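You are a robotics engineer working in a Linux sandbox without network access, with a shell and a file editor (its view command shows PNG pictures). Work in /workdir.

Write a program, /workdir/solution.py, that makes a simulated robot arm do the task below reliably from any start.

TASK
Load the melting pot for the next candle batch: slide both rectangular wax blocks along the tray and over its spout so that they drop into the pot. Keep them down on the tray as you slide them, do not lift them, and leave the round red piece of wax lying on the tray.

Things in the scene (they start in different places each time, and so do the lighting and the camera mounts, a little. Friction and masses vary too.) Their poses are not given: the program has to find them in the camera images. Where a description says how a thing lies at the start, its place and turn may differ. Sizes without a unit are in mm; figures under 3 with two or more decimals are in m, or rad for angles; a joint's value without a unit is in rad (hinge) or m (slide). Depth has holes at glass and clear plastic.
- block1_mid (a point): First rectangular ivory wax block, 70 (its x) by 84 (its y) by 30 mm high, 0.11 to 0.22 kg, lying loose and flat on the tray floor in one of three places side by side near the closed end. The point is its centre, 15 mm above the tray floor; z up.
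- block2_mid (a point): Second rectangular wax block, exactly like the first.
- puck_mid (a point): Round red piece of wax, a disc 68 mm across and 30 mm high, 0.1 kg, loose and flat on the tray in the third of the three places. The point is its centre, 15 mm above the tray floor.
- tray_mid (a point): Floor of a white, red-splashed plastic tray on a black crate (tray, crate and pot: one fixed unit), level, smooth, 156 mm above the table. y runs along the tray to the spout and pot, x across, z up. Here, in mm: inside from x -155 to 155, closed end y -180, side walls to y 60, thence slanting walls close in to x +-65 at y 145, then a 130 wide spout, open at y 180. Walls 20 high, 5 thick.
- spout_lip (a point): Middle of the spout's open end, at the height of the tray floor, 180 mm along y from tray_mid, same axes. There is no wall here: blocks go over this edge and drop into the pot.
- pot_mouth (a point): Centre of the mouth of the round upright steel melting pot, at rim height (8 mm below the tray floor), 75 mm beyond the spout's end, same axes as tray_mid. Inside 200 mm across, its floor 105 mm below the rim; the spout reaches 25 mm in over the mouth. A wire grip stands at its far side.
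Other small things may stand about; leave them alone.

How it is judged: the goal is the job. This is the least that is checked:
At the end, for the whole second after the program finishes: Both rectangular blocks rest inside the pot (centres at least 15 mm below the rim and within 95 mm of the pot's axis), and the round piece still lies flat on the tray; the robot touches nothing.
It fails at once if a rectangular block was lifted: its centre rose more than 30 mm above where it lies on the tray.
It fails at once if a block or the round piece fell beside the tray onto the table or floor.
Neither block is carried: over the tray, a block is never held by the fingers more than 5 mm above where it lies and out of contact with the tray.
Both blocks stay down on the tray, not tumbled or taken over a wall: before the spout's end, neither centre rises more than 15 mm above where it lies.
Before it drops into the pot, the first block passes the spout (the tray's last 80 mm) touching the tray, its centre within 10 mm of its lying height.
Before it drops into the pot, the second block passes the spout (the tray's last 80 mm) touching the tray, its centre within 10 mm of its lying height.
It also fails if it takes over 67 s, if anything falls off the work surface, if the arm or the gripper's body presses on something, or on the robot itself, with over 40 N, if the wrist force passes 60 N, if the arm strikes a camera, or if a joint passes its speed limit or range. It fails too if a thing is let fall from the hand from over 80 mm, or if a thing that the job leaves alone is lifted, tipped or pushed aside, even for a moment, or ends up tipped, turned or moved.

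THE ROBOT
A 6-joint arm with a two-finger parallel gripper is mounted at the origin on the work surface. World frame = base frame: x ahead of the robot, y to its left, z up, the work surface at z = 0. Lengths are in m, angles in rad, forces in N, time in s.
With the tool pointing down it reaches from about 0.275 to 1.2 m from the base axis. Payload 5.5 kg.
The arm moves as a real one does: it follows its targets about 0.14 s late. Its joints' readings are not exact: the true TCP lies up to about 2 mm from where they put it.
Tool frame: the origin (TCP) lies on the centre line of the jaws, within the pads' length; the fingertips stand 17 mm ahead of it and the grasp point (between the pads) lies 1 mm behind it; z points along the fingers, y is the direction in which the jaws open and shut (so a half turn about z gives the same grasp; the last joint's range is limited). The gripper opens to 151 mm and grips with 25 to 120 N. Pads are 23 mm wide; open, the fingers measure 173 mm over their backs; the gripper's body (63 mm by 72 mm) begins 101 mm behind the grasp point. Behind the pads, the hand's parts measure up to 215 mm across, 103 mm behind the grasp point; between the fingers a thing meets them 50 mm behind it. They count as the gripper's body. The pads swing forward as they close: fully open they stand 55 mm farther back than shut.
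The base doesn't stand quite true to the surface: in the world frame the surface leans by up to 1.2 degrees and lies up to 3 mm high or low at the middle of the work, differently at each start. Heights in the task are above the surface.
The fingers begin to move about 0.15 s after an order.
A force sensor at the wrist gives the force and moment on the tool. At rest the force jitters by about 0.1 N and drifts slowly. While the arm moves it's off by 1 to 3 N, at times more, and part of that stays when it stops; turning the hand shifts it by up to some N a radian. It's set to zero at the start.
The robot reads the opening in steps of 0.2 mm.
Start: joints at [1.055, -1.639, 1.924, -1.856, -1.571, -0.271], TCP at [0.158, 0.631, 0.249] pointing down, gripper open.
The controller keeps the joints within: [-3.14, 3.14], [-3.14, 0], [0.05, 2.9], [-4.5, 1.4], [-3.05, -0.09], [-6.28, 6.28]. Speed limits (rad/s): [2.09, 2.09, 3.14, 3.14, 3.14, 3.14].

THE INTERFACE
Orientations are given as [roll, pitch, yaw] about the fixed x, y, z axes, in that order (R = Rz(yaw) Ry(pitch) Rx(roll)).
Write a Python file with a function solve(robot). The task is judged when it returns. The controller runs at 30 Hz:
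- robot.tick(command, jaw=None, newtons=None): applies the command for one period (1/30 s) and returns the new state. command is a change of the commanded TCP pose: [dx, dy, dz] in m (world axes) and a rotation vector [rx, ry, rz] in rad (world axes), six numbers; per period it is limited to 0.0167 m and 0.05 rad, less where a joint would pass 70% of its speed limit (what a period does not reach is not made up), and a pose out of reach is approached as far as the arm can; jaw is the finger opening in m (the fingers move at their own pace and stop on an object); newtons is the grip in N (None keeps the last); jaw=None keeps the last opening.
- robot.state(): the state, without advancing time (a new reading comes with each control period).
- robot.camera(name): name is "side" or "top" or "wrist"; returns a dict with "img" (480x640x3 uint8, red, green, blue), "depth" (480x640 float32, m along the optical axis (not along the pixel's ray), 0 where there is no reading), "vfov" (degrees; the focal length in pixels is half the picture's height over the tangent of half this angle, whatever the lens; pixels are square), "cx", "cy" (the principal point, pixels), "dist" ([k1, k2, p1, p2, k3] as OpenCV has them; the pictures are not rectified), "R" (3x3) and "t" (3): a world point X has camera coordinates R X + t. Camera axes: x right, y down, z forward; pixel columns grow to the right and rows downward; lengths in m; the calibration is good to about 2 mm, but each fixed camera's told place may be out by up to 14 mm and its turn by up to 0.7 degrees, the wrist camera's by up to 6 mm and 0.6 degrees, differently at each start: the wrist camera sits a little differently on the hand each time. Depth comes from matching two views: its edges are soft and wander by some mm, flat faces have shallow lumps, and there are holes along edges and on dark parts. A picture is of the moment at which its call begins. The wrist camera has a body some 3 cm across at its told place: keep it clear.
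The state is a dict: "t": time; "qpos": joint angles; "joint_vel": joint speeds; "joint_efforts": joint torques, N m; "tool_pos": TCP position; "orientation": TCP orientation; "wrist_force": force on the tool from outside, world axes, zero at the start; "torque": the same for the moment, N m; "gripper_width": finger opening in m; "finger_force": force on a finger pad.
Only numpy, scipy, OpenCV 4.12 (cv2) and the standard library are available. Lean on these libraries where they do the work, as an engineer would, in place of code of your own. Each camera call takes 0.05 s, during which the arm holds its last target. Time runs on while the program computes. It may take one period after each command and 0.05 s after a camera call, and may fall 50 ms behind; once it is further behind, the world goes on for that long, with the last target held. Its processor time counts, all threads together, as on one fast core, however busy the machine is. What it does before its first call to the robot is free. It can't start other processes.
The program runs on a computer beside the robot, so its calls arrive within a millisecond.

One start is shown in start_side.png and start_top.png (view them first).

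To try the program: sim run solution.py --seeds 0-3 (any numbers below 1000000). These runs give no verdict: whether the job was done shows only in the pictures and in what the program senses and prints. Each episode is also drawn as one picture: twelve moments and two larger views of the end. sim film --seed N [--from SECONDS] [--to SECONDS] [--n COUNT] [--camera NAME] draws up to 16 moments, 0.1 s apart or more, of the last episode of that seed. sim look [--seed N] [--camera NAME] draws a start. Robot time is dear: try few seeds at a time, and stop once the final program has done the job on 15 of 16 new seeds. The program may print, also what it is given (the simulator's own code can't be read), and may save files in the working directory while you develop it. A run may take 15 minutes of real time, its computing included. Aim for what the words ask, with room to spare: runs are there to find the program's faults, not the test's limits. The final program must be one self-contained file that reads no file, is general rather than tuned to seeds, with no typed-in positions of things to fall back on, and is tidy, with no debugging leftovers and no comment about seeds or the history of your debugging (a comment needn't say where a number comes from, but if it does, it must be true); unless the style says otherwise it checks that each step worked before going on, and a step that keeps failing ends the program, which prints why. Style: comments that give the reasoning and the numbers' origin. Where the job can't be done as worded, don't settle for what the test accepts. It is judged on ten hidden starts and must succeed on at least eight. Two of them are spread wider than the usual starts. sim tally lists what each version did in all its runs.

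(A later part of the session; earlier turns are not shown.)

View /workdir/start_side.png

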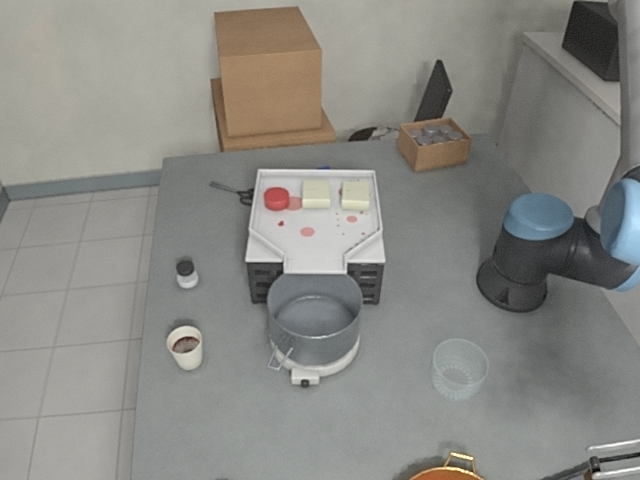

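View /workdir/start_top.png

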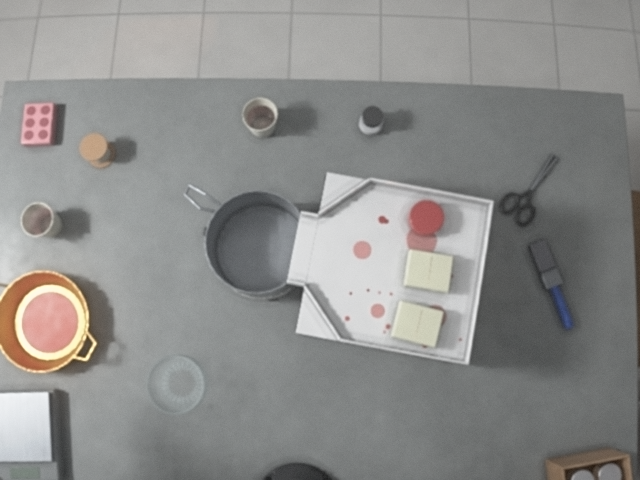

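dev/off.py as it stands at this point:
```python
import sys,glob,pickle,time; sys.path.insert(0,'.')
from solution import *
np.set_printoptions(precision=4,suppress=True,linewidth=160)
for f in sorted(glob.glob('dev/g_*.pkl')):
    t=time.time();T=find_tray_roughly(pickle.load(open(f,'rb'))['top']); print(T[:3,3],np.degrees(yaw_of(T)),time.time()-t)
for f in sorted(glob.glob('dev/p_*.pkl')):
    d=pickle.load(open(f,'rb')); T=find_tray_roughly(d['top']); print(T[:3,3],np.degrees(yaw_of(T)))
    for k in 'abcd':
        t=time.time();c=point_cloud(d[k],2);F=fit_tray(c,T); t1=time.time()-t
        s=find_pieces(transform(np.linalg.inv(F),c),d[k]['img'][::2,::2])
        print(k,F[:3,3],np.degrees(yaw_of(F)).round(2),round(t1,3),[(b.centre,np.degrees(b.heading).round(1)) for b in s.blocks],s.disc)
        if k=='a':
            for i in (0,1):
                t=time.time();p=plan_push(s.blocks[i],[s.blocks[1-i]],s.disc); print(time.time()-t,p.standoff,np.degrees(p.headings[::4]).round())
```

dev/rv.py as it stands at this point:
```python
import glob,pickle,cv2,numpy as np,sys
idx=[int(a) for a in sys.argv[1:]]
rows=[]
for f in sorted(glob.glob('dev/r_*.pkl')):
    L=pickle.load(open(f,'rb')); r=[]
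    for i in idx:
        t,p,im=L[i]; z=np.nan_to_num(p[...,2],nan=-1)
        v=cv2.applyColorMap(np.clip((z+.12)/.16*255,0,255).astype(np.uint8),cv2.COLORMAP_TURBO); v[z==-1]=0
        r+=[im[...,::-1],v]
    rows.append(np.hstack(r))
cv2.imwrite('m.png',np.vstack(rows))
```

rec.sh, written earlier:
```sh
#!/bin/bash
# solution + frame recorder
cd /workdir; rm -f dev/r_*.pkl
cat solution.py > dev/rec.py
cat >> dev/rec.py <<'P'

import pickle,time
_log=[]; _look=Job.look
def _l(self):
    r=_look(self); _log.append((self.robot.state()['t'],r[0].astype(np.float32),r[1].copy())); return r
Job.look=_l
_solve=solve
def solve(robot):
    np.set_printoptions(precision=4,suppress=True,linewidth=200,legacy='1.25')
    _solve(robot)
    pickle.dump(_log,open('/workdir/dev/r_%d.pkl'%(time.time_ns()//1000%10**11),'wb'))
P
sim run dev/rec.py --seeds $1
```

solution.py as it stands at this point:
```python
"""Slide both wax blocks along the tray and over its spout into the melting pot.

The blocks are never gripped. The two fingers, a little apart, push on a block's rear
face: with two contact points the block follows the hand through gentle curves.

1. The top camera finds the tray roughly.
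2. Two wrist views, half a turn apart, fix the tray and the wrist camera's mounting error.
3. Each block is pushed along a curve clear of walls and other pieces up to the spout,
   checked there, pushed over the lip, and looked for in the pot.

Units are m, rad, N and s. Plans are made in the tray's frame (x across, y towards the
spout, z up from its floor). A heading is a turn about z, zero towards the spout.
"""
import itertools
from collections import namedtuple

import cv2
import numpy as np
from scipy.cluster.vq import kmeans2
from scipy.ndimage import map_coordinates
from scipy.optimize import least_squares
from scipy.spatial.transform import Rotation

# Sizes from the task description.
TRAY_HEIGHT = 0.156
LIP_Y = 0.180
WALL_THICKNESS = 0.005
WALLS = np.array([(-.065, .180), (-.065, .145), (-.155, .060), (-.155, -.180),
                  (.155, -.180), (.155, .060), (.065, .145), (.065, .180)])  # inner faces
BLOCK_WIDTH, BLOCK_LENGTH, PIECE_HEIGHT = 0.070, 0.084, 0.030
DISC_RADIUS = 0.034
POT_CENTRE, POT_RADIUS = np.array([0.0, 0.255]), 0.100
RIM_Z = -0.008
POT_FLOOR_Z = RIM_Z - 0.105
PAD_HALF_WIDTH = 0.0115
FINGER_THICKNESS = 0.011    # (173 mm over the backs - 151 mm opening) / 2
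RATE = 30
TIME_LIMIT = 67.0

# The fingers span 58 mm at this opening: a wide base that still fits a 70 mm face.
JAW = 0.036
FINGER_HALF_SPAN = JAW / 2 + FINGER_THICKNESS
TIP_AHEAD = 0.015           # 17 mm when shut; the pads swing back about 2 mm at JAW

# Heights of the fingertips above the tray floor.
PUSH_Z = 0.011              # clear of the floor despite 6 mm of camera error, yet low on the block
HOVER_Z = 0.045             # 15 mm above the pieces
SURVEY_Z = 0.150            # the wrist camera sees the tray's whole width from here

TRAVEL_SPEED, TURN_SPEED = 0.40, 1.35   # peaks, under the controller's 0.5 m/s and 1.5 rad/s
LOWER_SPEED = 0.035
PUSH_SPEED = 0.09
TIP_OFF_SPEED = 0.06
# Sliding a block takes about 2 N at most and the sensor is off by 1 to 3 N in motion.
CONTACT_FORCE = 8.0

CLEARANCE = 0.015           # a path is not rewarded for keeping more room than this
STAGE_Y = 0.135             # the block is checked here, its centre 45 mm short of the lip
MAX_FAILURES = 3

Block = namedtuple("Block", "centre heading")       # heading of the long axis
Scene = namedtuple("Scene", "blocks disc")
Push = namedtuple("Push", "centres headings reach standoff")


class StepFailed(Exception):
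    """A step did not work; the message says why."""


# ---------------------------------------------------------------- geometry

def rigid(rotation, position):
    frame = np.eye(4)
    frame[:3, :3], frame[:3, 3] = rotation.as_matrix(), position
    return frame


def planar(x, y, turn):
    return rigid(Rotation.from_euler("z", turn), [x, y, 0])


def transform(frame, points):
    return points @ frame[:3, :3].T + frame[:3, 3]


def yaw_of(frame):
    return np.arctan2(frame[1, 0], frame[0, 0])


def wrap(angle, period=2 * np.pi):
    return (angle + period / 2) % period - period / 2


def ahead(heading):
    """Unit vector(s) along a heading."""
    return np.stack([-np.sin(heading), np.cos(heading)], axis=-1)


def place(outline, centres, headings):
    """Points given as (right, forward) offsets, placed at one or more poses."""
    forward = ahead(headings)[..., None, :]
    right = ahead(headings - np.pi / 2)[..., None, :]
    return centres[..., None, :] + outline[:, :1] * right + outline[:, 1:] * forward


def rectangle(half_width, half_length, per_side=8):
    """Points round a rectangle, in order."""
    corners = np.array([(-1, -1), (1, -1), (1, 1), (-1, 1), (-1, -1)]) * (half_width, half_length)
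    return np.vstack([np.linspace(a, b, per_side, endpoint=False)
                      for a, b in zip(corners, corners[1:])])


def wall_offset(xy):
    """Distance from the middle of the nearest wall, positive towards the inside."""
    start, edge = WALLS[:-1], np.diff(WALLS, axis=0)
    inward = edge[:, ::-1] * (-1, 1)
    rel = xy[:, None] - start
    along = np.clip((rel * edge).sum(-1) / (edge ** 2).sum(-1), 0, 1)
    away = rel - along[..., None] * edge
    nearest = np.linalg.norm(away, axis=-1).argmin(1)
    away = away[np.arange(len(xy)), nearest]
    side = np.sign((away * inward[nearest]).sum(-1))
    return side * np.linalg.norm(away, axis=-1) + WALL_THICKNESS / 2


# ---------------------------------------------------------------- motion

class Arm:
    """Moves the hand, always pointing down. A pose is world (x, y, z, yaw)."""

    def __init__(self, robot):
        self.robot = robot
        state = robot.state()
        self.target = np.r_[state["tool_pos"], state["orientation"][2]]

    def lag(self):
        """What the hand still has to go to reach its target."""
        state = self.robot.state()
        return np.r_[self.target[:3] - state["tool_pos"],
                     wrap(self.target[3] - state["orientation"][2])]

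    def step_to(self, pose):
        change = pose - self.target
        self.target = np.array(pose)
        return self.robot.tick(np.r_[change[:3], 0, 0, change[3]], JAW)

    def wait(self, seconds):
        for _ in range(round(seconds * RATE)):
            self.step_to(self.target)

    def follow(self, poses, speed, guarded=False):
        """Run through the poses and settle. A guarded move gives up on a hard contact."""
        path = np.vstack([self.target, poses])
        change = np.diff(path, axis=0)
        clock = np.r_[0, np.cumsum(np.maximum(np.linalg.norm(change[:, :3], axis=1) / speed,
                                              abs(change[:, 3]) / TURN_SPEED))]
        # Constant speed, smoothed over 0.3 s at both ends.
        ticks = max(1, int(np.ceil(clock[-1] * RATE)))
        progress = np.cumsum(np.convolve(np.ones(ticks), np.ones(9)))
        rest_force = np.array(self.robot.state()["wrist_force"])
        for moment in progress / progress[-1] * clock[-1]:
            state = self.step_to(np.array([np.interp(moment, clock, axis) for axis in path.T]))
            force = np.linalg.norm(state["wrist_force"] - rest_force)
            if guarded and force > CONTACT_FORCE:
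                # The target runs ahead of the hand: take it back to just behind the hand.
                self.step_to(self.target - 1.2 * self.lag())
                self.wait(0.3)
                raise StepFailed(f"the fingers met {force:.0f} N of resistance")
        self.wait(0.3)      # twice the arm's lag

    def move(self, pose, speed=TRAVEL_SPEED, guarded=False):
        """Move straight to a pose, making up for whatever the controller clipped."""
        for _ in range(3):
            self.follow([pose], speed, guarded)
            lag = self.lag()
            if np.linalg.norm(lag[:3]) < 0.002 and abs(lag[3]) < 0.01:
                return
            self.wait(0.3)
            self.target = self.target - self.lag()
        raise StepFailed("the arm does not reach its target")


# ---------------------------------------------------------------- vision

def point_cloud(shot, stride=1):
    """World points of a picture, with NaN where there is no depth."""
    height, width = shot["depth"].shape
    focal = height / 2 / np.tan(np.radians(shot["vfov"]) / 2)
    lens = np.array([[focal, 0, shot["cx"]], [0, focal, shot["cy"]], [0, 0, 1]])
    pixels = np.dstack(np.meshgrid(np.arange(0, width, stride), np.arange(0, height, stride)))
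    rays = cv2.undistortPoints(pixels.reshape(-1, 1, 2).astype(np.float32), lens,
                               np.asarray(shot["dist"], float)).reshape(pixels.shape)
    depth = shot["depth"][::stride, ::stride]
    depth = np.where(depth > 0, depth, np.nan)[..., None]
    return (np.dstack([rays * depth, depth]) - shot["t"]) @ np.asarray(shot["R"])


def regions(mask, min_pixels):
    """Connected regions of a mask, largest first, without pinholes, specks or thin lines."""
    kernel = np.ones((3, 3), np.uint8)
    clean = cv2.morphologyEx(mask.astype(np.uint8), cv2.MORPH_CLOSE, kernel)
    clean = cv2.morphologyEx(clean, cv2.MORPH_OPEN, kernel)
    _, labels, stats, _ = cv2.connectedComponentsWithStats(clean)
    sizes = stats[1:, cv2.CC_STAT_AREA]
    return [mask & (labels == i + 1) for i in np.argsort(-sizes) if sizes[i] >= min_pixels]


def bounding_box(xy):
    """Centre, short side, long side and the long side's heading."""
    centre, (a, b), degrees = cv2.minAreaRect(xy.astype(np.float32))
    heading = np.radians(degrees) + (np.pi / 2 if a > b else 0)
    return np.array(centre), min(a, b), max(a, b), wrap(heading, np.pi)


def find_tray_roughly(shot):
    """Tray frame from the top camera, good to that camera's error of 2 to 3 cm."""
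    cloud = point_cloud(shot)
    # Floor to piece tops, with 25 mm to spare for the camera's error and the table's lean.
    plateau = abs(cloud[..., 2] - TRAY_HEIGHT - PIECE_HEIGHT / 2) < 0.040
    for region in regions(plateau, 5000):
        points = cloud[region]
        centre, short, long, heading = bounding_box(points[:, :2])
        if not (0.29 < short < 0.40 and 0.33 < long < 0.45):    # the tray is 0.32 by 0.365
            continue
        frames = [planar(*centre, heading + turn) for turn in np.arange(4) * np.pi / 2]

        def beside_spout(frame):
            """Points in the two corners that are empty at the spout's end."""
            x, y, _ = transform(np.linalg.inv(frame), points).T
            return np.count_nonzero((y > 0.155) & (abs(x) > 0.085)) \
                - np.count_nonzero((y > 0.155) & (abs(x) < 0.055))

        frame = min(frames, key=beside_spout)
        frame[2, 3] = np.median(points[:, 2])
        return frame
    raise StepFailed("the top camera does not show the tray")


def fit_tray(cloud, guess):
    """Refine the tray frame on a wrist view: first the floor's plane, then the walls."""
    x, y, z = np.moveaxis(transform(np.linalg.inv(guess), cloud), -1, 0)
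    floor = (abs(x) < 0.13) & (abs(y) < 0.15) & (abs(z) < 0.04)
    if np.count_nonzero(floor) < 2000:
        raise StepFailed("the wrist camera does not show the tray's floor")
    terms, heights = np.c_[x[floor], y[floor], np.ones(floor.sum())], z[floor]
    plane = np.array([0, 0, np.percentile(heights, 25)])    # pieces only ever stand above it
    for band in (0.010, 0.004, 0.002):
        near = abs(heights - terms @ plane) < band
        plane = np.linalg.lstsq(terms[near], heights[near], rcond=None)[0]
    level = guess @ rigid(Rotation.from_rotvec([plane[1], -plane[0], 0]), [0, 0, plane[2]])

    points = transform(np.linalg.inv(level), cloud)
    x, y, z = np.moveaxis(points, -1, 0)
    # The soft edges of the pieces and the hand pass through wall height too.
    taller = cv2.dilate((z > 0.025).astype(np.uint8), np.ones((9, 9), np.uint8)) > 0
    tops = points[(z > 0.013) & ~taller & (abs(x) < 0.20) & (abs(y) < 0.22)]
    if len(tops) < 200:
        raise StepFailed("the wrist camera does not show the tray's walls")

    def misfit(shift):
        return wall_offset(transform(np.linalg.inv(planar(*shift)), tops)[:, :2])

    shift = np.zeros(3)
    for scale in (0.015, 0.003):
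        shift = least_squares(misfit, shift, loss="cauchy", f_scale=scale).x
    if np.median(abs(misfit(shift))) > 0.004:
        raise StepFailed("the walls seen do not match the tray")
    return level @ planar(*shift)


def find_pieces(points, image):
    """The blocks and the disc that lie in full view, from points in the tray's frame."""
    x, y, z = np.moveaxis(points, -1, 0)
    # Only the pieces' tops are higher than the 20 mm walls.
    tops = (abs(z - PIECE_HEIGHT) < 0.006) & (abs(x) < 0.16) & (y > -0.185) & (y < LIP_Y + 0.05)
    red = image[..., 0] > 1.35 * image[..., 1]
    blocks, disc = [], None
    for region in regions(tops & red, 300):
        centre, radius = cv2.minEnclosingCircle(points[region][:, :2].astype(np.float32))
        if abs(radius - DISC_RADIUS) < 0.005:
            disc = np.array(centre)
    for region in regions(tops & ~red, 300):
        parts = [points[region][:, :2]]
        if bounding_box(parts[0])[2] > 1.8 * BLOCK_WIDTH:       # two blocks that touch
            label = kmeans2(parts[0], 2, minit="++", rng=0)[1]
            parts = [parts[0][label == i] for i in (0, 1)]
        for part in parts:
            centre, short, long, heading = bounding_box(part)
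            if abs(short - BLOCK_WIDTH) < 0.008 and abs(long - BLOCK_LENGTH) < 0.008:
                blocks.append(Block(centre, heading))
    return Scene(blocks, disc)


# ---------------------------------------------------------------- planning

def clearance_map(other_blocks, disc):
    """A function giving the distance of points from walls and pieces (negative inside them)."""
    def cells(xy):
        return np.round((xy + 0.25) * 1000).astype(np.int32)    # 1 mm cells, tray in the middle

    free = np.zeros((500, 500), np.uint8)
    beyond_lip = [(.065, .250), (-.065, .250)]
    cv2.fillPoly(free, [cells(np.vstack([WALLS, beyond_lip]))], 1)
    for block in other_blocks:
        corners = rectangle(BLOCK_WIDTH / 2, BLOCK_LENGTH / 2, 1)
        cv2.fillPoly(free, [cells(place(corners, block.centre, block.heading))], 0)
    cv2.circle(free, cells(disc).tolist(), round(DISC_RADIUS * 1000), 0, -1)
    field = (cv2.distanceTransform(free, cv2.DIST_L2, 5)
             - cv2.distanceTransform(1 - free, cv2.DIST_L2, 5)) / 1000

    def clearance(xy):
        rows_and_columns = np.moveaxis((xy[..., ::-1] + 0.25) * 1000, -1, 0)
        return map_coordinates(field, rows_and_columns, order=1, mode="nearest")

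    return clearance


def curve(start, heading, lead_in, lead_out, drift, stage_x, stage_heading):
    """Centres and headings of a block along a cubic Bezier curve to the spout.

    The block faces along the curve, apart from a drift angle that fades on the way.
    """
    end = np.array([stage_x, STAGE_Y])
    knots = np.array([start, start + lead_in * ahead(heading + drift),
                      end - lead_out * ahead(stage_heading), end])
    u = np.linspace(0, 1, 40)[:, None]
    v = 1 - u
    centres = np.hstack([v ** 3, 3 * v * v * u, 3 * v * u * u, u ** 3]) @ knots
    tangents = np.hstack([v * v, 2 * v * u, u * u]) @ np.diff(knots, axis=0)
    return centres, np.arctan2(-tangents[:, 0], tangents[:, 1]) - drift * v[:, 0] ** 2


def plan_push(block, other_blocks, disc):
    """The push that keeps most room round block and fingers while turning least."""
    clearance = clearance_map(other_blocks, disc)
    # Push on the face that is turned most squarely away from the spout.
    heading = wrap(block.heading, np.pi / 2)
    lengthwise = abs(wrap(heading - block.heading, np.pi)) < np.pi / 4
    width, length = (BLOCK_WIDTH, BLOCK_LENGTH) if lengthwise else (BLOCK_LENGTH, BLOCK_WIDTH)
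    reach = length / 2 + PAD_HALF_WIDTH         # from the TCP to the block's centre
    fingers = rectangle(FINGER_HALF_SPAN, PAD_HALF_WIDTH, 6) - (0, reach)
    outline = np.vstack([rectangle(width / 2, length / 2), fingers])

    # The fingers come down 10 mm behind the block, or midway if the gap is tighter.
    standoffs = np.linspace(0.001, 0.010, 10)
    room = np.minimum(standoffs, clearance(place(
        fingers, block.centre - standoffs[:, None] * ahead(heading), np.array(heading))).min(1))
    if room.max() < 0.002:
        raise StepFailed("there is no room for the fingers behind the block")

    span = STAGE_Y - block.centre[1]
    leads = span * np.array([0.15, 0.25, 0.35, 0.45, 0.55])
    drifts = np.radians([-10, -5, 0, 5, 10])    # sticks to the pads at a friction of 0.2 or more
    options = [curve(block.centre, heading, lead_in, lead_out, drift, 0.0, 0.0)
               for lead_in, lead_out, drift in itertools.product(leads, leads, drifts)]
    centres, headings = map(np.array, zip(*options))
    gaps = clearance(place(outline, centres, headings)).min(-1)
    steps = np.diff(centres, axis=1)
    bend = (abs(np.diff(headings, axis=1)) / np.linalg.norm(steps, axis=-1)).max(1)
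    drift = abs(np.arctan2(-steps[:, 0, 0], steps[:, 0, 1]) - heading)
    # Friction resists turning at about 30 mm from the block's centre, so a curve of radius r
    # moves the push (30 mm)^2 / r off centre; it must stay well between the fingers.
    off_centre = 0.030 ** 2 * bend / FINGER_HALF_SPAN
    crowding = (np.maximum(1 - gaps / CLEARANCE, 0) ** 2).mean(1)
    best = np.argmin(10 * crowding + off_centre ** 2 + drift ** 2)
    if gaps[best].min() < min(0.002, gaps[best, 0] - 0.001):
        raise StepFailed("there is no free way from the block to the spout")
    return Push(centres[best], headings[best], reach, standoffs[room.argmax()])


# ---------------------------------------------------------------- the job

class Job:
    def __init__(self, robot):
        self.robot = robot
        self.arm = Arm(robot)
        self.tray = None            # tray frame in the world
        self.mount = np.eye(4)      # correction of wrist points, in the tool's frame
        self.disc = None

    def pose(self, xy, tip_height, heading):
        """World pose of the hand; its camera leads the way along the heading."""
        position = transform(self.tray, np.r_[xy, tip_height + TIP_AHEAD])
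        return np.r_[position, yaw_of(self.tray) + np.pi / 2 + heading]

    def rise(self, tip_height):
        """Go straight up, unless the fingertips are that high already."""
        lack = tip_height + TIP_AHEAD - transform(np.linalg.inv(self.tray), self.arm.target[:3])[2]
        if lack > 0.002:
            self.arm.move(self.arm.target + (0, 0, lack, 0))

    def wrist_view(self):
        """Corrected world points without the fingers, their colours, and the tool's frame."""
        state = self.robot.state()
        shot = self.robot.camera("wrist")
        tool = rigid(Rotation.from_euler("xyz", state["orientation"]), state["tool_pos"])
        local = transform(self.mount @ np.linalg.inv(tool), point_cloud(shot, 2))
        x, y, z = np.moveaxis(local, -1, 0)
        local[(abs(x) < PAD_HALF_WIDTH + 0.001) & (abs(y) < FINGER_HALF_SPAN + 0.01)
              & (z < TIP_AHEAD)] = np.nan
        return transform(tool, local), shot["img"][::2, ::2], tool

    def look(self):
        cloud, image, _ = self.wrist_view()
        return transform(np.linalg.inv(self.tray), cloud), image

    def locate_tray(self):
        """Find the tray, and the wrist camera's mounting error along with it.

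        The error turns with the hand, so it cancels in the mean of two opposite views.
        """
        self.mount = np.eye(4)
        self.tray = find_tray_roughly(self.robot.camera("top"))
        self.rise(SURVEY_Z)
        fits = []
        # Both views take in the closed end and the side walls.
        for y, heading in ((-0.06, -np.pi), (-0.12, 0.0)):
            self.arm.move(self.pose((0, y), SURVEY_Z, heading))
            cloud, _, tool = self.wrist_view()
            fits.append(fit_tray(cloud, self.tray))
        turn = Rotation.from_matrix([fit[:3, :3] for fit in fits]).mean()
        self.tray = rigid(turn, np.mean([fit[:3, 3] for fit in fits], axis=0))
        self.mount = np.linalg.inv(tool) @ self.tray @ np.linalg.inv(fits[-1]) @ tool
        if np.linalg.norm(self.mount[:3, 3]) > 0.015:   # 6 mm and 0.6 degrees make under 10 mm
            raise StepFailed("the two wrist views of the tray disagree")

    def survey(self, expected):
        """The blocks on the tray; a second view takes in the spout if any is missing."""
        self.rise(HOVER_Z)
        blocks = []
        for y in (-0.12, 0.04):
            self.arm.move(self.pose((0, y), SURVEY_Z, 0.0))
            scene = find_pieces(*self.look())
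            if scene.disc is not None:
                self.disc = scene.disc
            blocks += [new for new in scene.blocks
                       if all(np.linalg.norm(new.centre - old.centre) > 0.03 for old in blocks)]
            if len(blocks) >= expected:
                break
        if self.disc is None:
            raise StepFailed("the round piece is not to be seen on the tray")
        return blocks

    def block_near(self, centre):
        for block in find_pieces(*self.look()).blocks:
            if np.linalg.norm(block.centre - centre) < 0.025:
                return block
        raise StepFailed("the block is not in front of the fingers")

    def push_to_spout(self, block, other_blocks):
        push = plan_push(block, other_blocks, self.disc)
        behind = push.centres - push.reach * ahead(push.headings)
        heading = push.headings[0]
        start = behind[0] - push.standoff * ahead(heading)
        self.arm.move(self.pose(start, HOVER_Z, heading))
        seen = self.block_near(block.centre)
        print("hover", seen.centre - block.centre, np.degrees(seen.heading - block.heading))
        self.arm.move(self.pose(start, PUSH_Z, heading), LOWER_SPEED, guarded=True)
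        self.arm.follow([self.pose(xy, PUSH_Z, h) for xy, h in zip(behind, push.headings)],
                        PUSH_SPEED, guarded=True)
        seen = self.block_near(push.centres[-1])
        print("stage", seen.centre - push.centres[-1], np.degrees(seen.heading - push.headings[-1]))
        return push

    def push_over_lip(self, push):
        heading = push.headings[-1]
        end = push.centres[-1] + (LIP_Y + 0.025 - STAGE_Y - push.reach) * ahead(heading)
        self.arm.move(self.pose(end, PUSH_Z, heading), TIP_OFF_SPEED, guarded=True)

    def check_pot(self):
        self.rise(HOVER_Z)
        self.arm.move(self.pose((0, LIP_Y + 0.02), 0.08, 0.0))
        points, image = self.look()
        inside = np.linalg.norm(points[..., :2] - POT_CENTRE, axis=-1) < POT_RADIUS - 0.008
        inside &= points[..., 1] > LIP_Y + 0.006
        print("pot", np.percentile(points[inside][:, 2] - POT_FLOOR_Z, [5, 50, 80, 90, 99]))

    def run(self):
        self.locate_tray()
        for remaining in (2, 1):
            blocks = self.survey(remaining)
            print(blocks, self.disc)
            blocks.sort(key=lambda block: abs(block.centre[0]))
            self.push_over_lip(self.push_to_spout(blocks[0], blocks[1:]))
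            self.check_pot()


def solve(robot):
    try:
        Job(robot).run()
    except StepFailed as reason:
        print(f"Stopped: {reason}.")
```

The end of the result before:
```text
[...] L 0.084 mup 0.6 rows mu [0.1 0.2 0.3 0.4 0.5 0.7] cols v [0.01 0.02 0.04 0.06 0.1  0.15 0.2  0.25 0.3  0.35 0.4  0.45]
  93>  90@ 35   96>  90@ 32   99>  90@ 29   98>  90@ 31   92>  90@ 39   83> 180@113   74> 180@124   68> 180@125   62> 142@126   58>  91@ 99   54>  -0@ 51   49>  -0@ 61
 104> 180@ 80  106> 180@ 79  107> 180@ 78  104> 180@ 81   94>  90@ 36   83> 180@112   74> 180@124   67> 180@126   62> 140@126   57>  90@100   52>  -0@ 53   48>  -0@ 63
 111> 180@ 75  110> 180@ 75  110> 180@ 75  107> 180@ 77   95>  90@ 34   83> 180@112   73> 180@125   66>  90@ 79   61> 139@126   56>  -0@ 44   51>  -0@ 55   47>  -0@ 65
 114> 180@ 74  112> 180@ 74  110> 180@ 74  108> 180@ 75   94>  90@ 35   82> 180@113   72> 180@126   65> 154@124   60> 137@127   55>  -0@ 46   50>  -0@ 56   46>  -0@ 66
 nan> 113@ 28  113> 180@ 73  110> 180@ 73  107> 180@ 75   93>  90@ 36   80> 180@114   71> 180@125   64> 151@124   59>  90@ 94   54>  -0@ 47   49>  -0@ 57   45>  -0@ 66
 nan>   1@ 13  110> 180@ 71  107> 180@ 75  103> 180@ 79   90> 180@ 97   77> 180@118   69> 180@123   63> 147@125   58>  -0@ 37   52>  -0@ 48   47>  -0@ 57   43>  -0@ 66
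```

```bash
cd /workdir; python3 - <<'E'
s=open('solution.py').read()
def rep(a,b):
    global s
    assert s.count(a)==1,a
    s=s.replace(a,b)
def between(a,b,new):
    global s
    i=s.index(a); j=s.index(b,i) if b else len(s)
    s=s[:i]+new+s[j:]
between("TIP_OFF_SPEED = 0.06","Block = named",'''# A block that creeps over the lip makes a quarter turn and may land on end right under it,
# in the next one's way. By a planar model of the fall, at this speed it rolls on to the far side.
TIP_OFF_SPEED = 0.20
# Sliding a block takes about 2 N at most and the sensor is off by 1 to 3 N in motion.
CONTACT_FORCE = 10.0

CLEARANCE = 0.015           # a path is not rewarded for keeping more room than this
STAGE_Y = 0.135             # the block is checked here, its centre 45 mm short of the lip
FOLLOW_THROUGH = 0.055      # beyond the lip: the hand brakes (30 mm) only once the block tips
MAX_FAILURES = 3
TRY_TIME = 15.0             # allowance for one try at a block, which usually takes 11 s

''')
between("def find_tray_roughly","def fit_tray",'''def find_tray_roughly(shot):
    """Tray frame from the top camera, good to that camera's error of 2 to 3 cm."""
    cloud = point_cloud(shot)
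    # Floor to piece tops, with 25 mm to spare for the camera's error and the table's lean.
    points = cloud[abs(cloud[..., 2] - TRAY_HEIGHT - PIECE_HEIGHT / 2) < 0.040]
    cell, reach, half = 0.005, 1.2, 55      # a map of all the arm reaches; template's half side
    edges = np.arange(-reach, reach + cell / 2, cell)
    plateau = (np.histogram2d(points[:, 1], points[:, 0], [edges, edges])[0] > 0).astype(np.float32)
    # Seen from above, the tray is a full rectangle up to the spout.
    side = np.array([(.160, -.185), (.160, .145), (.070, .145), (.070, LIP_Y)])
    outline = np.vstack([side, side[::-1] * (-1, 1)])
    matches = []
    for heading in np.radians(np.arange(-180, 180, 4)):
        shape = np.zeros((2 * half + 1, 2 * half + 1), np.float32)
        corners = place(outline, np.zeros(2), heading) / cell + half
        cv2.fillPoly(shape, [np.round(corners).astype(np.int32)], 1)
        # The tray's area counts for a match, a 20 mm border round it against.
        template = 2 * shape - cv2.dilate(shape, np.ones((9, 9), np.uint8))
        _, score, _, corner = cv2.minMaxLoc(cv2.matchTemplate(plateau, template, cv2.TM_CCORR))
        matches.append((score / shape.sum(), heading, corner))
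    score, heading, corner = max(matches)
    if score < 0.7:
        raise StepFailed("the top camera does not show the tray")
    frame = planar(*(edges[np.array(corner) + half] + cell / 2), heading)
    frame[2, 3] = TRAY_HEIGHT
    return frame


''')
rep("1.35 * image","1.5 * image")
rep('''# ---------------------------------------------------------------- planning
''','''def measure_pot(points):
    """How much fills the pot, in blocks, and whether any of it is perched above the rim."""
    x, y, z = np.moveaxis(points, -1, 0)
    # Keep off the soft edges of the pot's wall and the lip, and below the hand.
    inside = (np.linalg.norm(points[..., :2] - POT_CENTRE, axis=-1) < POT_RADIUS - 0.012) \\
        & (y > LIP_Y + 0.004) & (z < HOVER_Z)
    cell = 0.005
    edges = np.arange(-POT_RADIUS, POT_RADIUS + cell / 2, cell)
    heights = np.full((len(edges) - 1,) * 2, np.nan)
    if inside.any():
        heights = binned_statistic_2d(x[inside], y[inside], z[inside], "median",
                                      [edges + POT_CENTRE[0], edges + POT_CENTRE[1]]).statistic
    wax = heights[heights > POT_FLOOR_Z + 0.010]
    fill = (wax - POT_FLOOR_Z).sum() * cell ** 2 / (BLOCK_WIDTH * BLOCK_LENGTH * PIECE_HEIGHT)
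    # A block on end upon a flat one is well inside, yet shows a narrow face 9 mm above the rim.
    too_wide = np.count_nonzero(wax > RIM_Z) * cell ** 2 > 1.3 * BLOCK_LENGTH * PIECE_HEIGHT
    too_high = np.count_nonzero(wax > RIM_Z + 0.020) > 5
    return fill, too_wide or too_high


# ---------------------------------------------------------------- planning
''')
rep("from scipy.spatial.transform import Rotation\n","from scipy.spatial.transform import Rotation\nfrom scipy.stats import binned_statistic_2d\n")
rep("def curve(start, heading, lead_in, lead_out, drift, stage_x, stage_heading):","def curve(start, heading, end, lead_in, lead_out, drift):")
rep('''    end = np.array([stage_x, STAGE_Y])
    knots = np.array([start, start + lead_in * ahead(heading + drift),
                      end - lead_out * ahead(stage_heading), end])
''','''    knots = np.array([start, start + lead_in * ahead(heading + drift), end - (0, lead_out), end])
''')
between("    span = STAGE_Y - block","    centres, headings = map",'''    # Aim at the spout's middle, or as near as the way that is left allows.
    x, y = block.centre
    span = max(STAGE_Y - y, 0.010)
    end = np.array([np.sign(x) * np.clip(abs(x) - 3 * span ** 2, 0, 0.020), y + span])
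    leads = span * np.array([0.15, 0.25, 0.35, 0.45, 0.55])
    drifts = np.radians([-10, -5, 0, 5, 10])    # sticks to the pads at a friction of 0.2 or more
    options = [curve(block.centre, heading, end, *shape)
               for shape in itertools.product(leads, leads, drifts)]
''')
rep('''    # Aim at the spout's middle, or as near as the way that is left allows.
''','''    # Aim at the spout's middle. An S-bend of radius r gains span^2 / 4r sideways, so a block
    # left close to the spout by an earlier try may stay up to 20 mm off it (r = 80 mm).
''')
rep("3 * span ** 2, 0","span ** 2 / (4 * 0.080), 0")
rep("        self.disc = None\n","        self.disc = None\n        self.pot_fill = 0.0\n")
between("    def survey(",None,'''    def survey(self, expected):
        """The blocks on the tray, looking on towards the spout while any is missing."""
        self.rise(HOVER_Z)
        blocks, self.disc = [], None
        for y in np.linspace(-0.135, 0.090, 4):     # the views overlap by a block's diagonal
            self.arm.move(self.pose((0, y), SURVEY_Z, 0.0))
            scene = find_pieces(*self.look())
            if self.disc is None:
                self.disc = scene.disc
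            blocks += [new for new in scene.blocks
                       if all(np.linalg.norm(new.centre - old.centre) > 0.03 for old in blocks)]
            if len(blocks) >= expected and self.disc is not None:
                return blocks
        if self.disc is None:
            raise StepFailed("the round piece is not to be seen lying on the tray")
        raise StepFailed(f"{len(blocks)} of {expected} blocks are to be seen on the tray")

    def block_near(self, centre):
        """The block the hand is working on; 20 mm off, it would slip past a finger."""
        for block in find_pieces(*self.look()).blocks:
            if np.linalg.norm(block.centre - centre) < 0.020:
                return block
        raise StepFailed("the block is not in front of the fingers")

    def behind(self, push, tip_height):
        """Where the hand waits before a push."""
        heading = push.headings[0]
        return self.pose(push.centres[0] - (push.reach + push.standoff) * ahead(heading),
                         tip_height, heading)

    def push_to_spout(self, remaining):
        """Slide the next block into the spout and leave the fingers against it."""
        # A block in the middle goes first: that clears the way for one at the side.
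        block, *others = sorted(self.survey(remaining), key=lambda b: abs(b.centre[0]))
        self.arm.move(self.behind(plan_push(block, others, self.disc), HOVER_Z))
        push = plan_push(self.block_near(block.centre), others, self.disc)     # from close up
        self.arm.move(self.behind(push, HOVER_Z))
        self.arm.move(self.behind(push, PUSH_Z), LOWER_SPEED, guarded=True)
        self.arm.follow([self.pose(centre - push.reach * ahead(heading), PUSH_Z, heading)
                         for centre, heading in zip(push.centres, push.headings)],
                        PUSH_SPEED, guarded=True)
        error = np.linalg.norm(self.block_near(push.centres[-1]).centre - push.centres[-1])
        print(f"Block slid from {np.round(1000 * block.centre)} mm to the spout, "
              f"{1000 * error:.0f} mm off the plan.")
        return push

    def check_pot(self):
        """Make sure that one more block lies down in the pot."""
        self.rise(HOVER_Z)
        self.arm.move(self.pose((0, LIP_Y + 0.02), 0.08, 0.0))  # the fingers do not hide the pot
        fill, perched = measure_pot(self.look()[0])
        if perched:
            raise StepFailed("a block is stuck above the pot's rim")
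        # The spout and the other block can hide most of a block.
        if fill < self.pot_fill + 0.2:
            raise StepFailed("the block is not to be seen in the pot")
        self.pot_fill = fill
        print(f"The pot holds the volume of {fill:.1f} blocks.")

    def load_block(self, remaining):
        push = self.push_to_spout(remaining)
        end = (push.centres[-1, 0], LIP_Y + FOLLOW_THROUGH - push.reach)
        try:
            self.arm.move(self.pose(end, PUSH_Z, 0.0), TIP_OFF_SPEED, guarded=True)
        except StepFailed as reason:
            print(f"At the lip {reason}.")      # the block may have dropped all the same
        self.check_pot()

    def attempt(self, step, *args):
        """Run a step, afresh if it fails, as long as tries and time are left."""
        for failures in itertools.count(1):
            try:
                return step(*args)
            except StepFailed as reason:
                if failures == MAX_FAILURES or self.robot.state()["t"] > TIME_LIMIT - TRY_TIME:
                    raise
                print(f"Trying again: {reason}.")

    def run(self):
        self.attempt(self.locate_tray)
        self.attempt(self.survey, 2)
        disc_at_start = self.disc
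        for remaining in (2, 1):
            self.attempt(self.load_block, remaining)
        if self.attempt(self.survey, 0):
            raise StepFailed("a block is still on the tray")
        print("Done: both blocks are in the pot; the round piece lies on the tray, "
              f"{1000 * np.linalg.norm(self.disc - disc_at_start):.1f} mm from where it was seen.")


def solve(robot):
    job = Job(robot)
    try:
        job.run()
    except StepFailed as reason:
        print(f"Stopped: {reason}.")
        if job.tray is not None:
            job.rise(HOVER_Z)
''')
open('solution.py','w').write(s)
E
python3 dev/off.py; python3 - <<'E'
import sys,glob,pickle; sys.path.insert(0,'/workdir')
from solution import *
for f in sorted(glob.glob('/workdir/dev/r_*.pkl')):
    L=pickle.load(open(f,'rb')); print(measure_pot(L[3][1]),measure_pot(L[7][1]))
E
```

```text
[ 0.5475 -0.1875  0.156 ] 4.0 0.13324260711669922
[ 0.5775 -0.1425  0.156 ] -12.0 0.12287139892578125
[0.5625 0.0375 0.156 ] 12.0 0.14116430282592773
[ 0.5625 -0.1725  0.156 ] -12.0 0.13483309745788574
[ 0.4825 -0.1375  0.156 ] -8.0 0.12586069107055664
[ 0.5475 -0.1775  0.156 ] -12.0 0.1259293556213379
[ 0.5775 -0.1425  0.156 ] -12.0
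a [ 0.5661 -0.1502  0.1552] -12.23 0.046 [(array([-0.0988, -0.0589]), np.float64(-9.7)), (array([-0.0014, -0.0609]), np.float64(-7.7))] [ 0.0973 -0.062 ]
0.02237081527709961 0.01 [-10. -19. -28. -36. -41. -43. -40. -32. -21.  -9.]
0.022095918655395508 0.01 [-8. -6. -3. -1.  1.  2.  3.  3.  3.  1.]
b [ 0.5656 -0.1504  0.1553] -12.2 0.046 [(array([-0.0997, -0.0587]), np.float64(-10.7)), (array([-0.0011, -0.0613]), np.float64(-9.5))] [ 0.0977 -0.0624]
c [ 0.5636 -0.1415  0.1552] -12.22 0.041 [(array([-0.0017, -0.0606]), np.float64(-7.8)), (array([-0.1005, -0.0576]), np.float64(-9.7))] [ 0.0976 -0.0612]
d [ 0.5643 -0.151   0.1546] -12.13 0.029 [(array([ 0.0007, -0.061 ]), np.float64(-10.2))] None
[0.5625 0.0375 0.156 ] 12.0
a [0.5676 0.0145 0.1577] 12.93 0.041 [(array([-0.1021, -0.071 ]), np.float64(0.1)), (array([ 0.1005, -0.09  ]), np.float64(-2.9))] [-0.0016 -0.0556]
0.020130634307861328 0.01 [  0. -13. -24. -33. -38. -40. -37. -31. -21.  -9.]
0.020774126052856445 0.01 [-3.  9. 21. 30. 36. 37. 35. 29. 20.  9.]
b [0.5674 0.0158 0.1577] 12.72 0.052 [(array([-0.1017, -0.0731]), np.float64(1.1)), (array([ 0.1007, -0.0914]), np.float64(-2.0))] [-0.0017 -0.0569]
c [0.5752 0.0224 0.158 ] 12.75 0.047 [(array([ 0.1004, -0.0895]), np.float64(-2.9)), (array([-0.1016, -0.0714]), np.float64(1.1))] [-0.0016 -0.0552]
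d [0.5666 0.0147 0.1576] 12.35 0.032 [] [-0.0004 -0.0551]
(np.float64(1.3519790045781874), np.False_) (np.float64(2.3345324539731496), np.False_)
(np.float64(1.0199037779992668), np.False_) (np.float64(2.16532235241193), np.False_)
```

```bash
cd /workdir; dev/rec.sh 2-7; python3 dev/rv.py 0 4 -2
```

View /workdir/m.png

```text
seed 2: ran (29.96 s, 0.11 s of it while the program computed)
  peaks (forces smoothed over 0.04 s; joint_speed as a share of its limit): {'wrist_N': 2.42, 'joint_speed': 0.47}
  printed:
    Block slid from [ -1. -62.] mm to the spout, 1 mm off the plan.
    The pot holds the volume of 1.0 blocks.
    Block slid from [-98. -58.] mm to the spout, 1 mm off the plan.
    The pot holds the volume of 2.6 blocks.
    Done: both blocks are in the pot; the round piece lies on the tray, 0.5 mm from where it was seen.
seed 3: ran (30.94 s, 0.12 s of it while the program computed)
  peaks (forces smoothed over 0.04 s; joint_speed as a share of its limit): {'wrist_N': 2.4, 'joint_speed': 0.49}
  printed:
    Block slid from [102. -86.] mm to the spout, 1 mm off the plan.
    The pot holds the volume of 1.2 blocks.
    Block slid from [-103.  -72.] mm to the spout, 1 mm off the plan.
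    The pot holds the volume of 2.3 blocks.
    Done: both blocks are in the pot; the round piece lies on the tray, 0.5 mm from where it was seen.
seed 4: ran (30.09 s, 0.14 s of it while the program computed)
  peaks (forces smoothed over 0.04 s; joint_speed as a share of its limit): {'wrist_N': 2.43, 'joint_speed': 0.5}
  printed:
    Block slid from [ -1. -59.] mm to the spout, 1 mm off the plan.
    The pot holds the volume of 1.0 blocks.
    Block slid from [-97. -76.] mm to the spout, 1 mm off the plan.
    The pot holds the volume of 2.6 blocks.
    Done: both blocks are in the pot; the round piece lies on the tray, 1.8 mm from where it was seen.
seed 5: ran (29.82 s, 0.11 s of it while the program computed)
  peaks (forces smoothed over 0.04 s; joint_speed as a share of its limit): {'wrist_N': 2.39, 'joint_speed': 0.53}
  printed:
    Block slid from [ -1. -47.] mm to the spout, 1 mm off the plan.
    The pot holds the volume of 1.0 blocks.
    Block slid from [-104.  -75.] mm to the spout, 1 mm off the plan.
    The pot holds the volume of 2.0 blocks.
    Done: both blocks are in the pot; the round piece lies on the tray, 1.5 mm from where it was seen.
seed 6: ran (29.85 s, 0.1 s of it while the program computed)
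  peaks (forces smoothed over 0.04 s; joint_speed as a share of its limit): {'wrist_N': 2.39, 'joint_speed': 0.44}
  printed:
    Block slid from [ -5. -48.] mm to the spout, 1 mm off the plan.
    The pot holds the volume of 1.3 blocks.
    Block slid from [101. -86.] mm to the spout, 0 mm off the plan.
    The pot holds the volume of 2.0 blocks.
    Done: both blocks are in the pot; the round piece lies on the tray, 0.7 mm from where it was seen.
seed 7: ran (29.85 s, 0.1 s of it while the program computed)
  peaks (forces smoothed over 0.04 s; joint_speed as a share of its limit): {'wrist_N': 2.39, 'joint_speed': 0.44}
  printed:
    Block slid from [ -2. -72.] mm to the spout, 1 mm off the plan.
    The pot holds the volume of 1.0 blocks.
    Block slid from [-102.  -53.] mm to the spout, 1 mm off the plan.
    The pot holds the volume of 1.8 blocks.
    Done: both blocks are in the pot; the round piece lies on the tray, 1.5 mm from where it was seen.
seed 2 drawn, picture: /workdir/pics/film_16_2.png
seed 3 drawn, picture: /workdir/pics/film_16_3.png
seed 4 drawn, picture: /workdir/pics/film_16_4.png
seed 5 drawn, picture: /workdir/pics/film_16_5.png
seed 6 drawn, picture: /workdir/pics/film_16_6.png
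seed 7 drawn, picture: /workdir/pics/film_16_7.png
6 run
```

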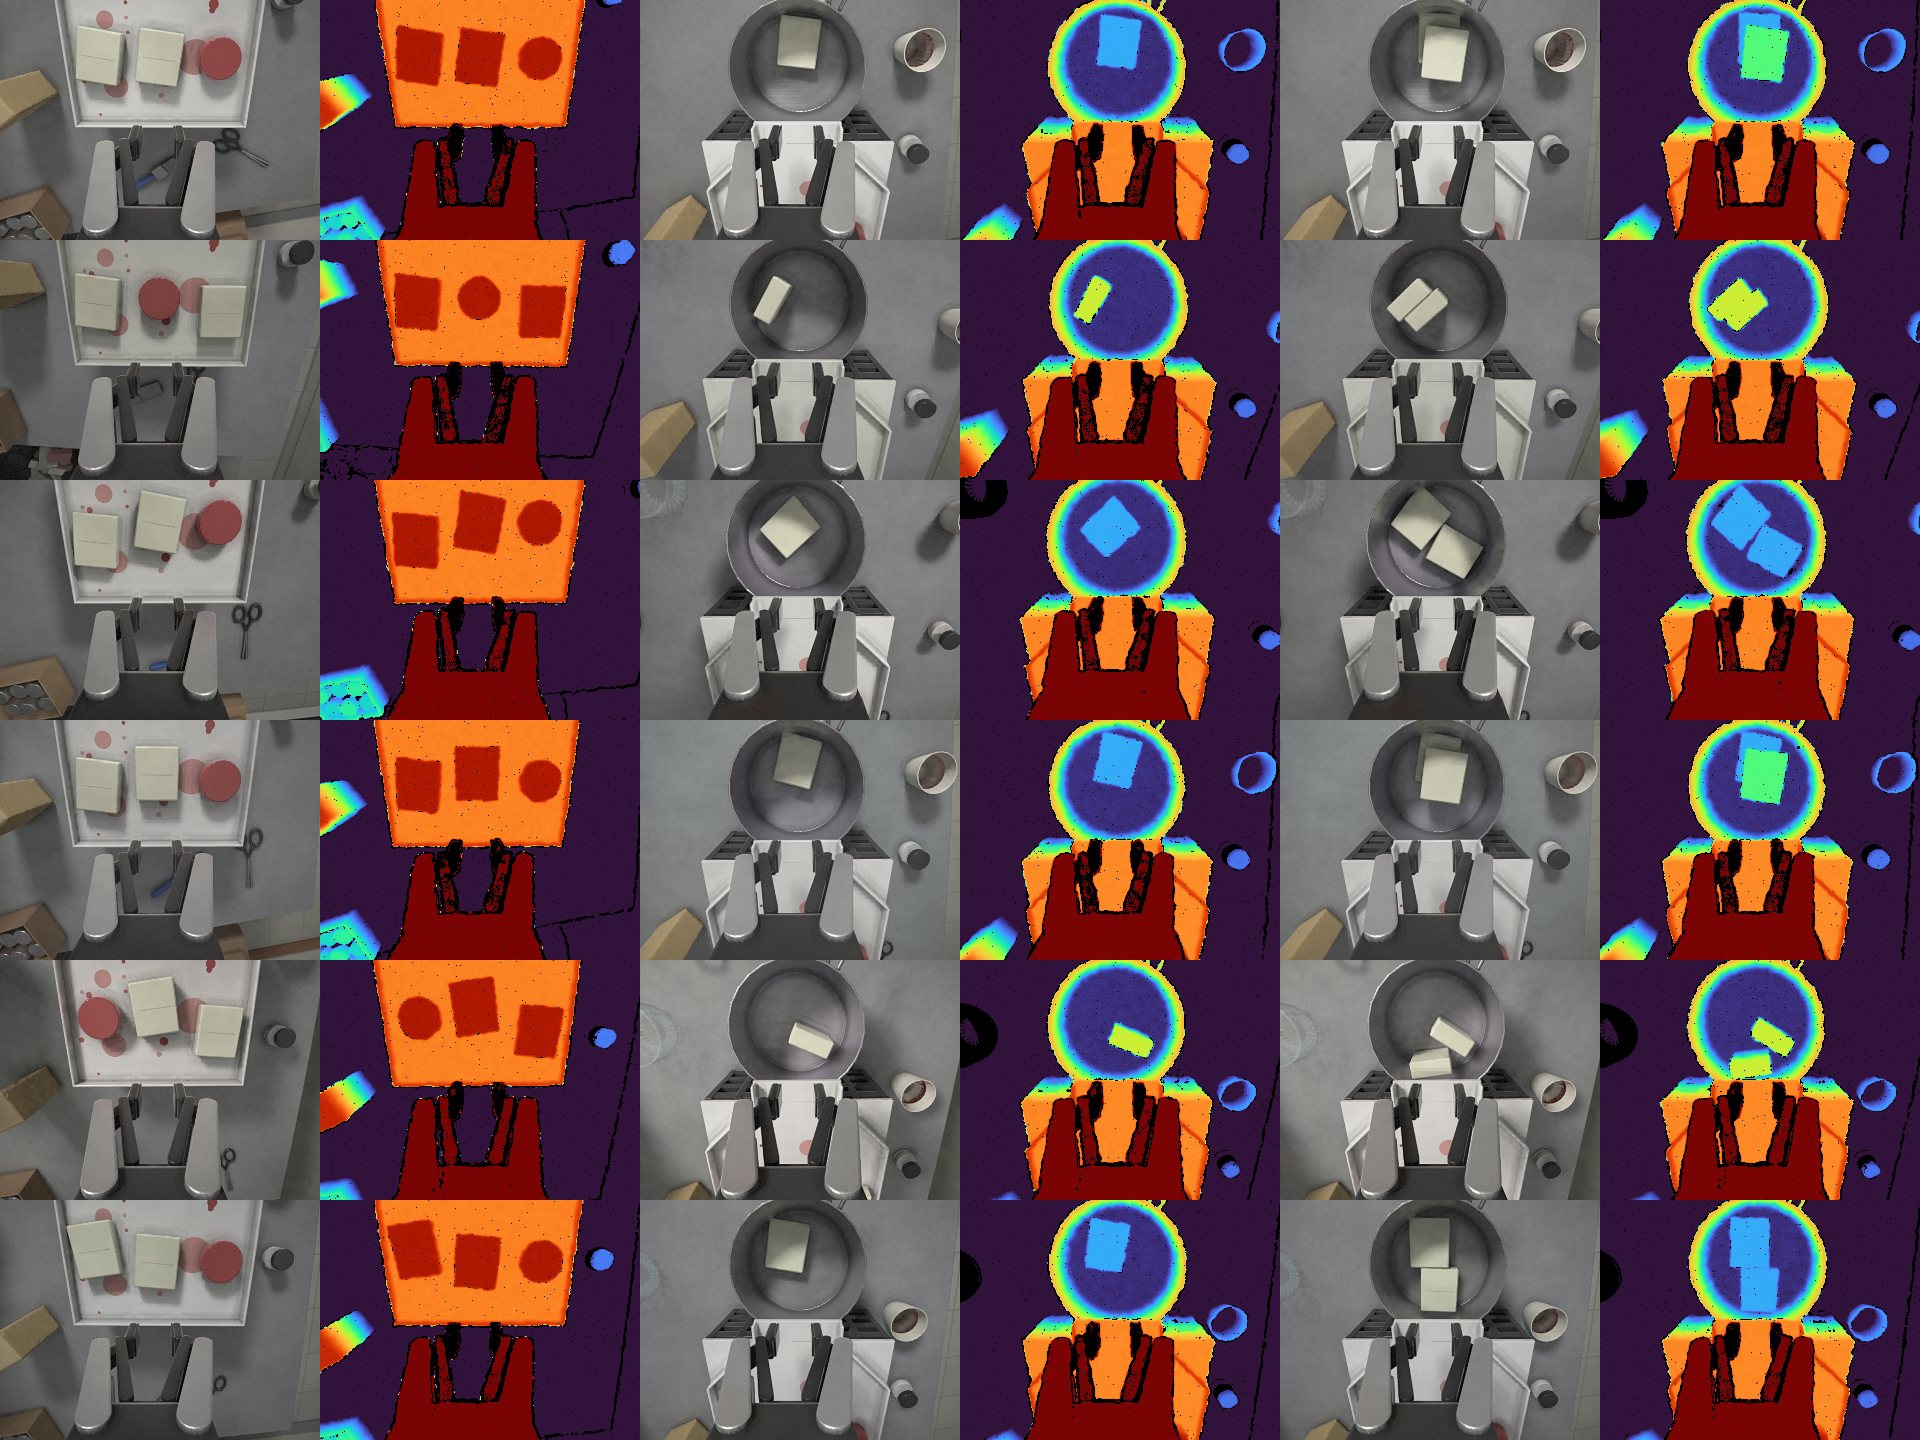

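```bash
cd /workdir; cat > dev/chk.py <<'E'
import sys,glob,pickle; sys.path.insert(0,'/workdir')
from solution import *
np.set_printoptions(precision=2,suppress=True)
for f in sorted(glob.glob('/workdir/dev/r_*.pkl')):
    L=pickle.load(open(f,'rb')); o=[]
    for i in (0,1,5,-1):
        _,p,im=L[i]; m=regions((abs(p[...,2]-.03)<.006)&(im[...,0]>1.5*im[...,1]),300)[0]
        o.append(np.r_[p[m][:,:2].mean(0)*1000, find_pieces(p,im).disc*1000])
    print(*(np.array(o[1:])-o[0]))
rng=np.random.default_rng(0)
for (y0,y1,T,J) in ((-.095,-.045,11,.005),(-.11,-.03,18,.008)):
  res=[];fails={}
  for n in range(300):
    xs=rng.permutation([-.1,0,.1])+rng.uniform(-J,J,3); ys=rng.uniform(y0,y1,3); h=np.radians(rng.uniform(-T,T,2))
    B=sorted([Block(np.array([xs[i],ys[i]]),h[i]) for i in (0,1)],key=lambda b:abs(b.centre[0])); disc=np.array([xs[2],ys[2]])
    R=rectangle(.035,.042)
    if min(clearance_map([B[1-i]],disc)(place(R,B[i].centre,np.array(B[i].heading))).min() for i in (0,1))<.002: continue
    for b,o in ((B[0],[B[1]]),(B[1],[])):
        try:
            p=plan_push(b,o,disc); pts=place(np.vstack([R,rectangle(.029,.0115)-(0,p.reach)]),p.centres,p.headings)
            g=clearance_map(o,disc)(pts).min(1); gd=(np.linalg.norm(pts-disc,axis=-1)-.034).min(1)
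            bend=(abs(np.diff(p.headings))/np.linalg.norm(np.diff(p.centres,axis=0),axis=1)).max()
            res.append([g.min()*1e3,(g.min()-g[0])*1e3,gd.min()*1e3,p.standoff*1e3,1e3/bend])
        except StepFailed as e: fails[str(e)]=fails.get(str(e),0)+1; print(b,o,disc)
  print(len(res),fails); print('gap, loss, disc gap, standoff, radius'); print(np.percentile(res,[0,2,10,50],axis=0))
E
python3 dev/chk.py
```

```text
[-0.02  0.02 -0.38 -0.29] [-0.09 -0.11 -0.07  0.19] [-0.    0.09 -0.31  0.42]
[-0.08  0.23  0.04 -0.57] [0.13 0.31 0.08 0.69] [ 0.01 -0.02 -0.13 -0.5 ]
[0.3  0.3  0.32 0.74] [-0.11  0.24 -0.    1.83] [0.24 0.07 0.58 1.36]
[-0.08  0.04  0.35 -0.33] [ 0.16 -0.16  0.85  0.79] [0.13 0.11 1.4  1.08]
[ 0.04  0.02 -0.5  -0.25] [-0.22  0.23 -0.78  0.14] [-0.11  0.05 -0.62  0.34]
[-0.1  -0.04 -0.5   0.96] [-0.06  0.04 -0.37  0.55] [-0.18  0.09 -0.81  1.2 ]
600 {}
gap, loss, disc gap, standoff, radius
[[  8.87  -9.22  13.26   9.    76.51]
 [ 10.51  -6.14  15.19  10.    82.13]
 [ 13.16  -4.68  21.61  10.    95.31]
 [ 16.79  -0.69  32.91  10.   127.78]]
Block(centre=array([ 0.1 , -0.11]), heading=np.float64(-0.1525462534209249)) [] [ 0.   -0.04]
Block(centre=array([ 0.1 , -0.11]), heading=np.float64(0.20125929429865344)) [] [-0.11 -0.07]
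Block(centre=array([-0.11, -0.05]), heading=np.float64(-0.31355510531166036)) [] [ 0.   -0.11]
Block(centre=array([ 0.1 , -0.11]), heading=np.float64(-0.2957077879582637)) [] [-0.1  -0.04]
Block(centre=array([-0.11, -0.11]), heading=np.float64(0.17570758765977237)) [] [-0.01 -0.08]
Block(centre=array([-0.1 , -0.11]), heading=np.float64(-0.25545820092705185)) [] [ 0.09 -0.04]
Block(centre=array([ 0.01, -0.11]), heading=np.float64(0.14729725278165096)) [Block(centre=array([ 0.1 , -0.05]), heading=np.float64(-0.2970362691000927))] [-0.1  -0.06]
Block(centre=array([-0.1 , -0.11]), heading=np.float64(0.27874110996561996)) [] [ 0.1  -0.03]
Block(centre=array([ 0.01, -0.1 ]), heading=np.float64(-0.2100343162769714)) [Block(centre=array([ 0.09, -0.08]), heading=np.float64(0.26695014553017066))] [-0.1  -0.05]
589 {'there is no room for the fingers behind the block': 8, 'there is no free way from the block to the spout': 1}
gap, loss, disc gap, standoff, radius
[[  3.14 -11.05   8.55   2.    53.01]
 [  4.69  -6.1   13.27   3.    70.85]
 [  7.12  -2.82  15.9    6.    83.71]
 [ 14.52   0.    32.37  10.   122.83]]
```

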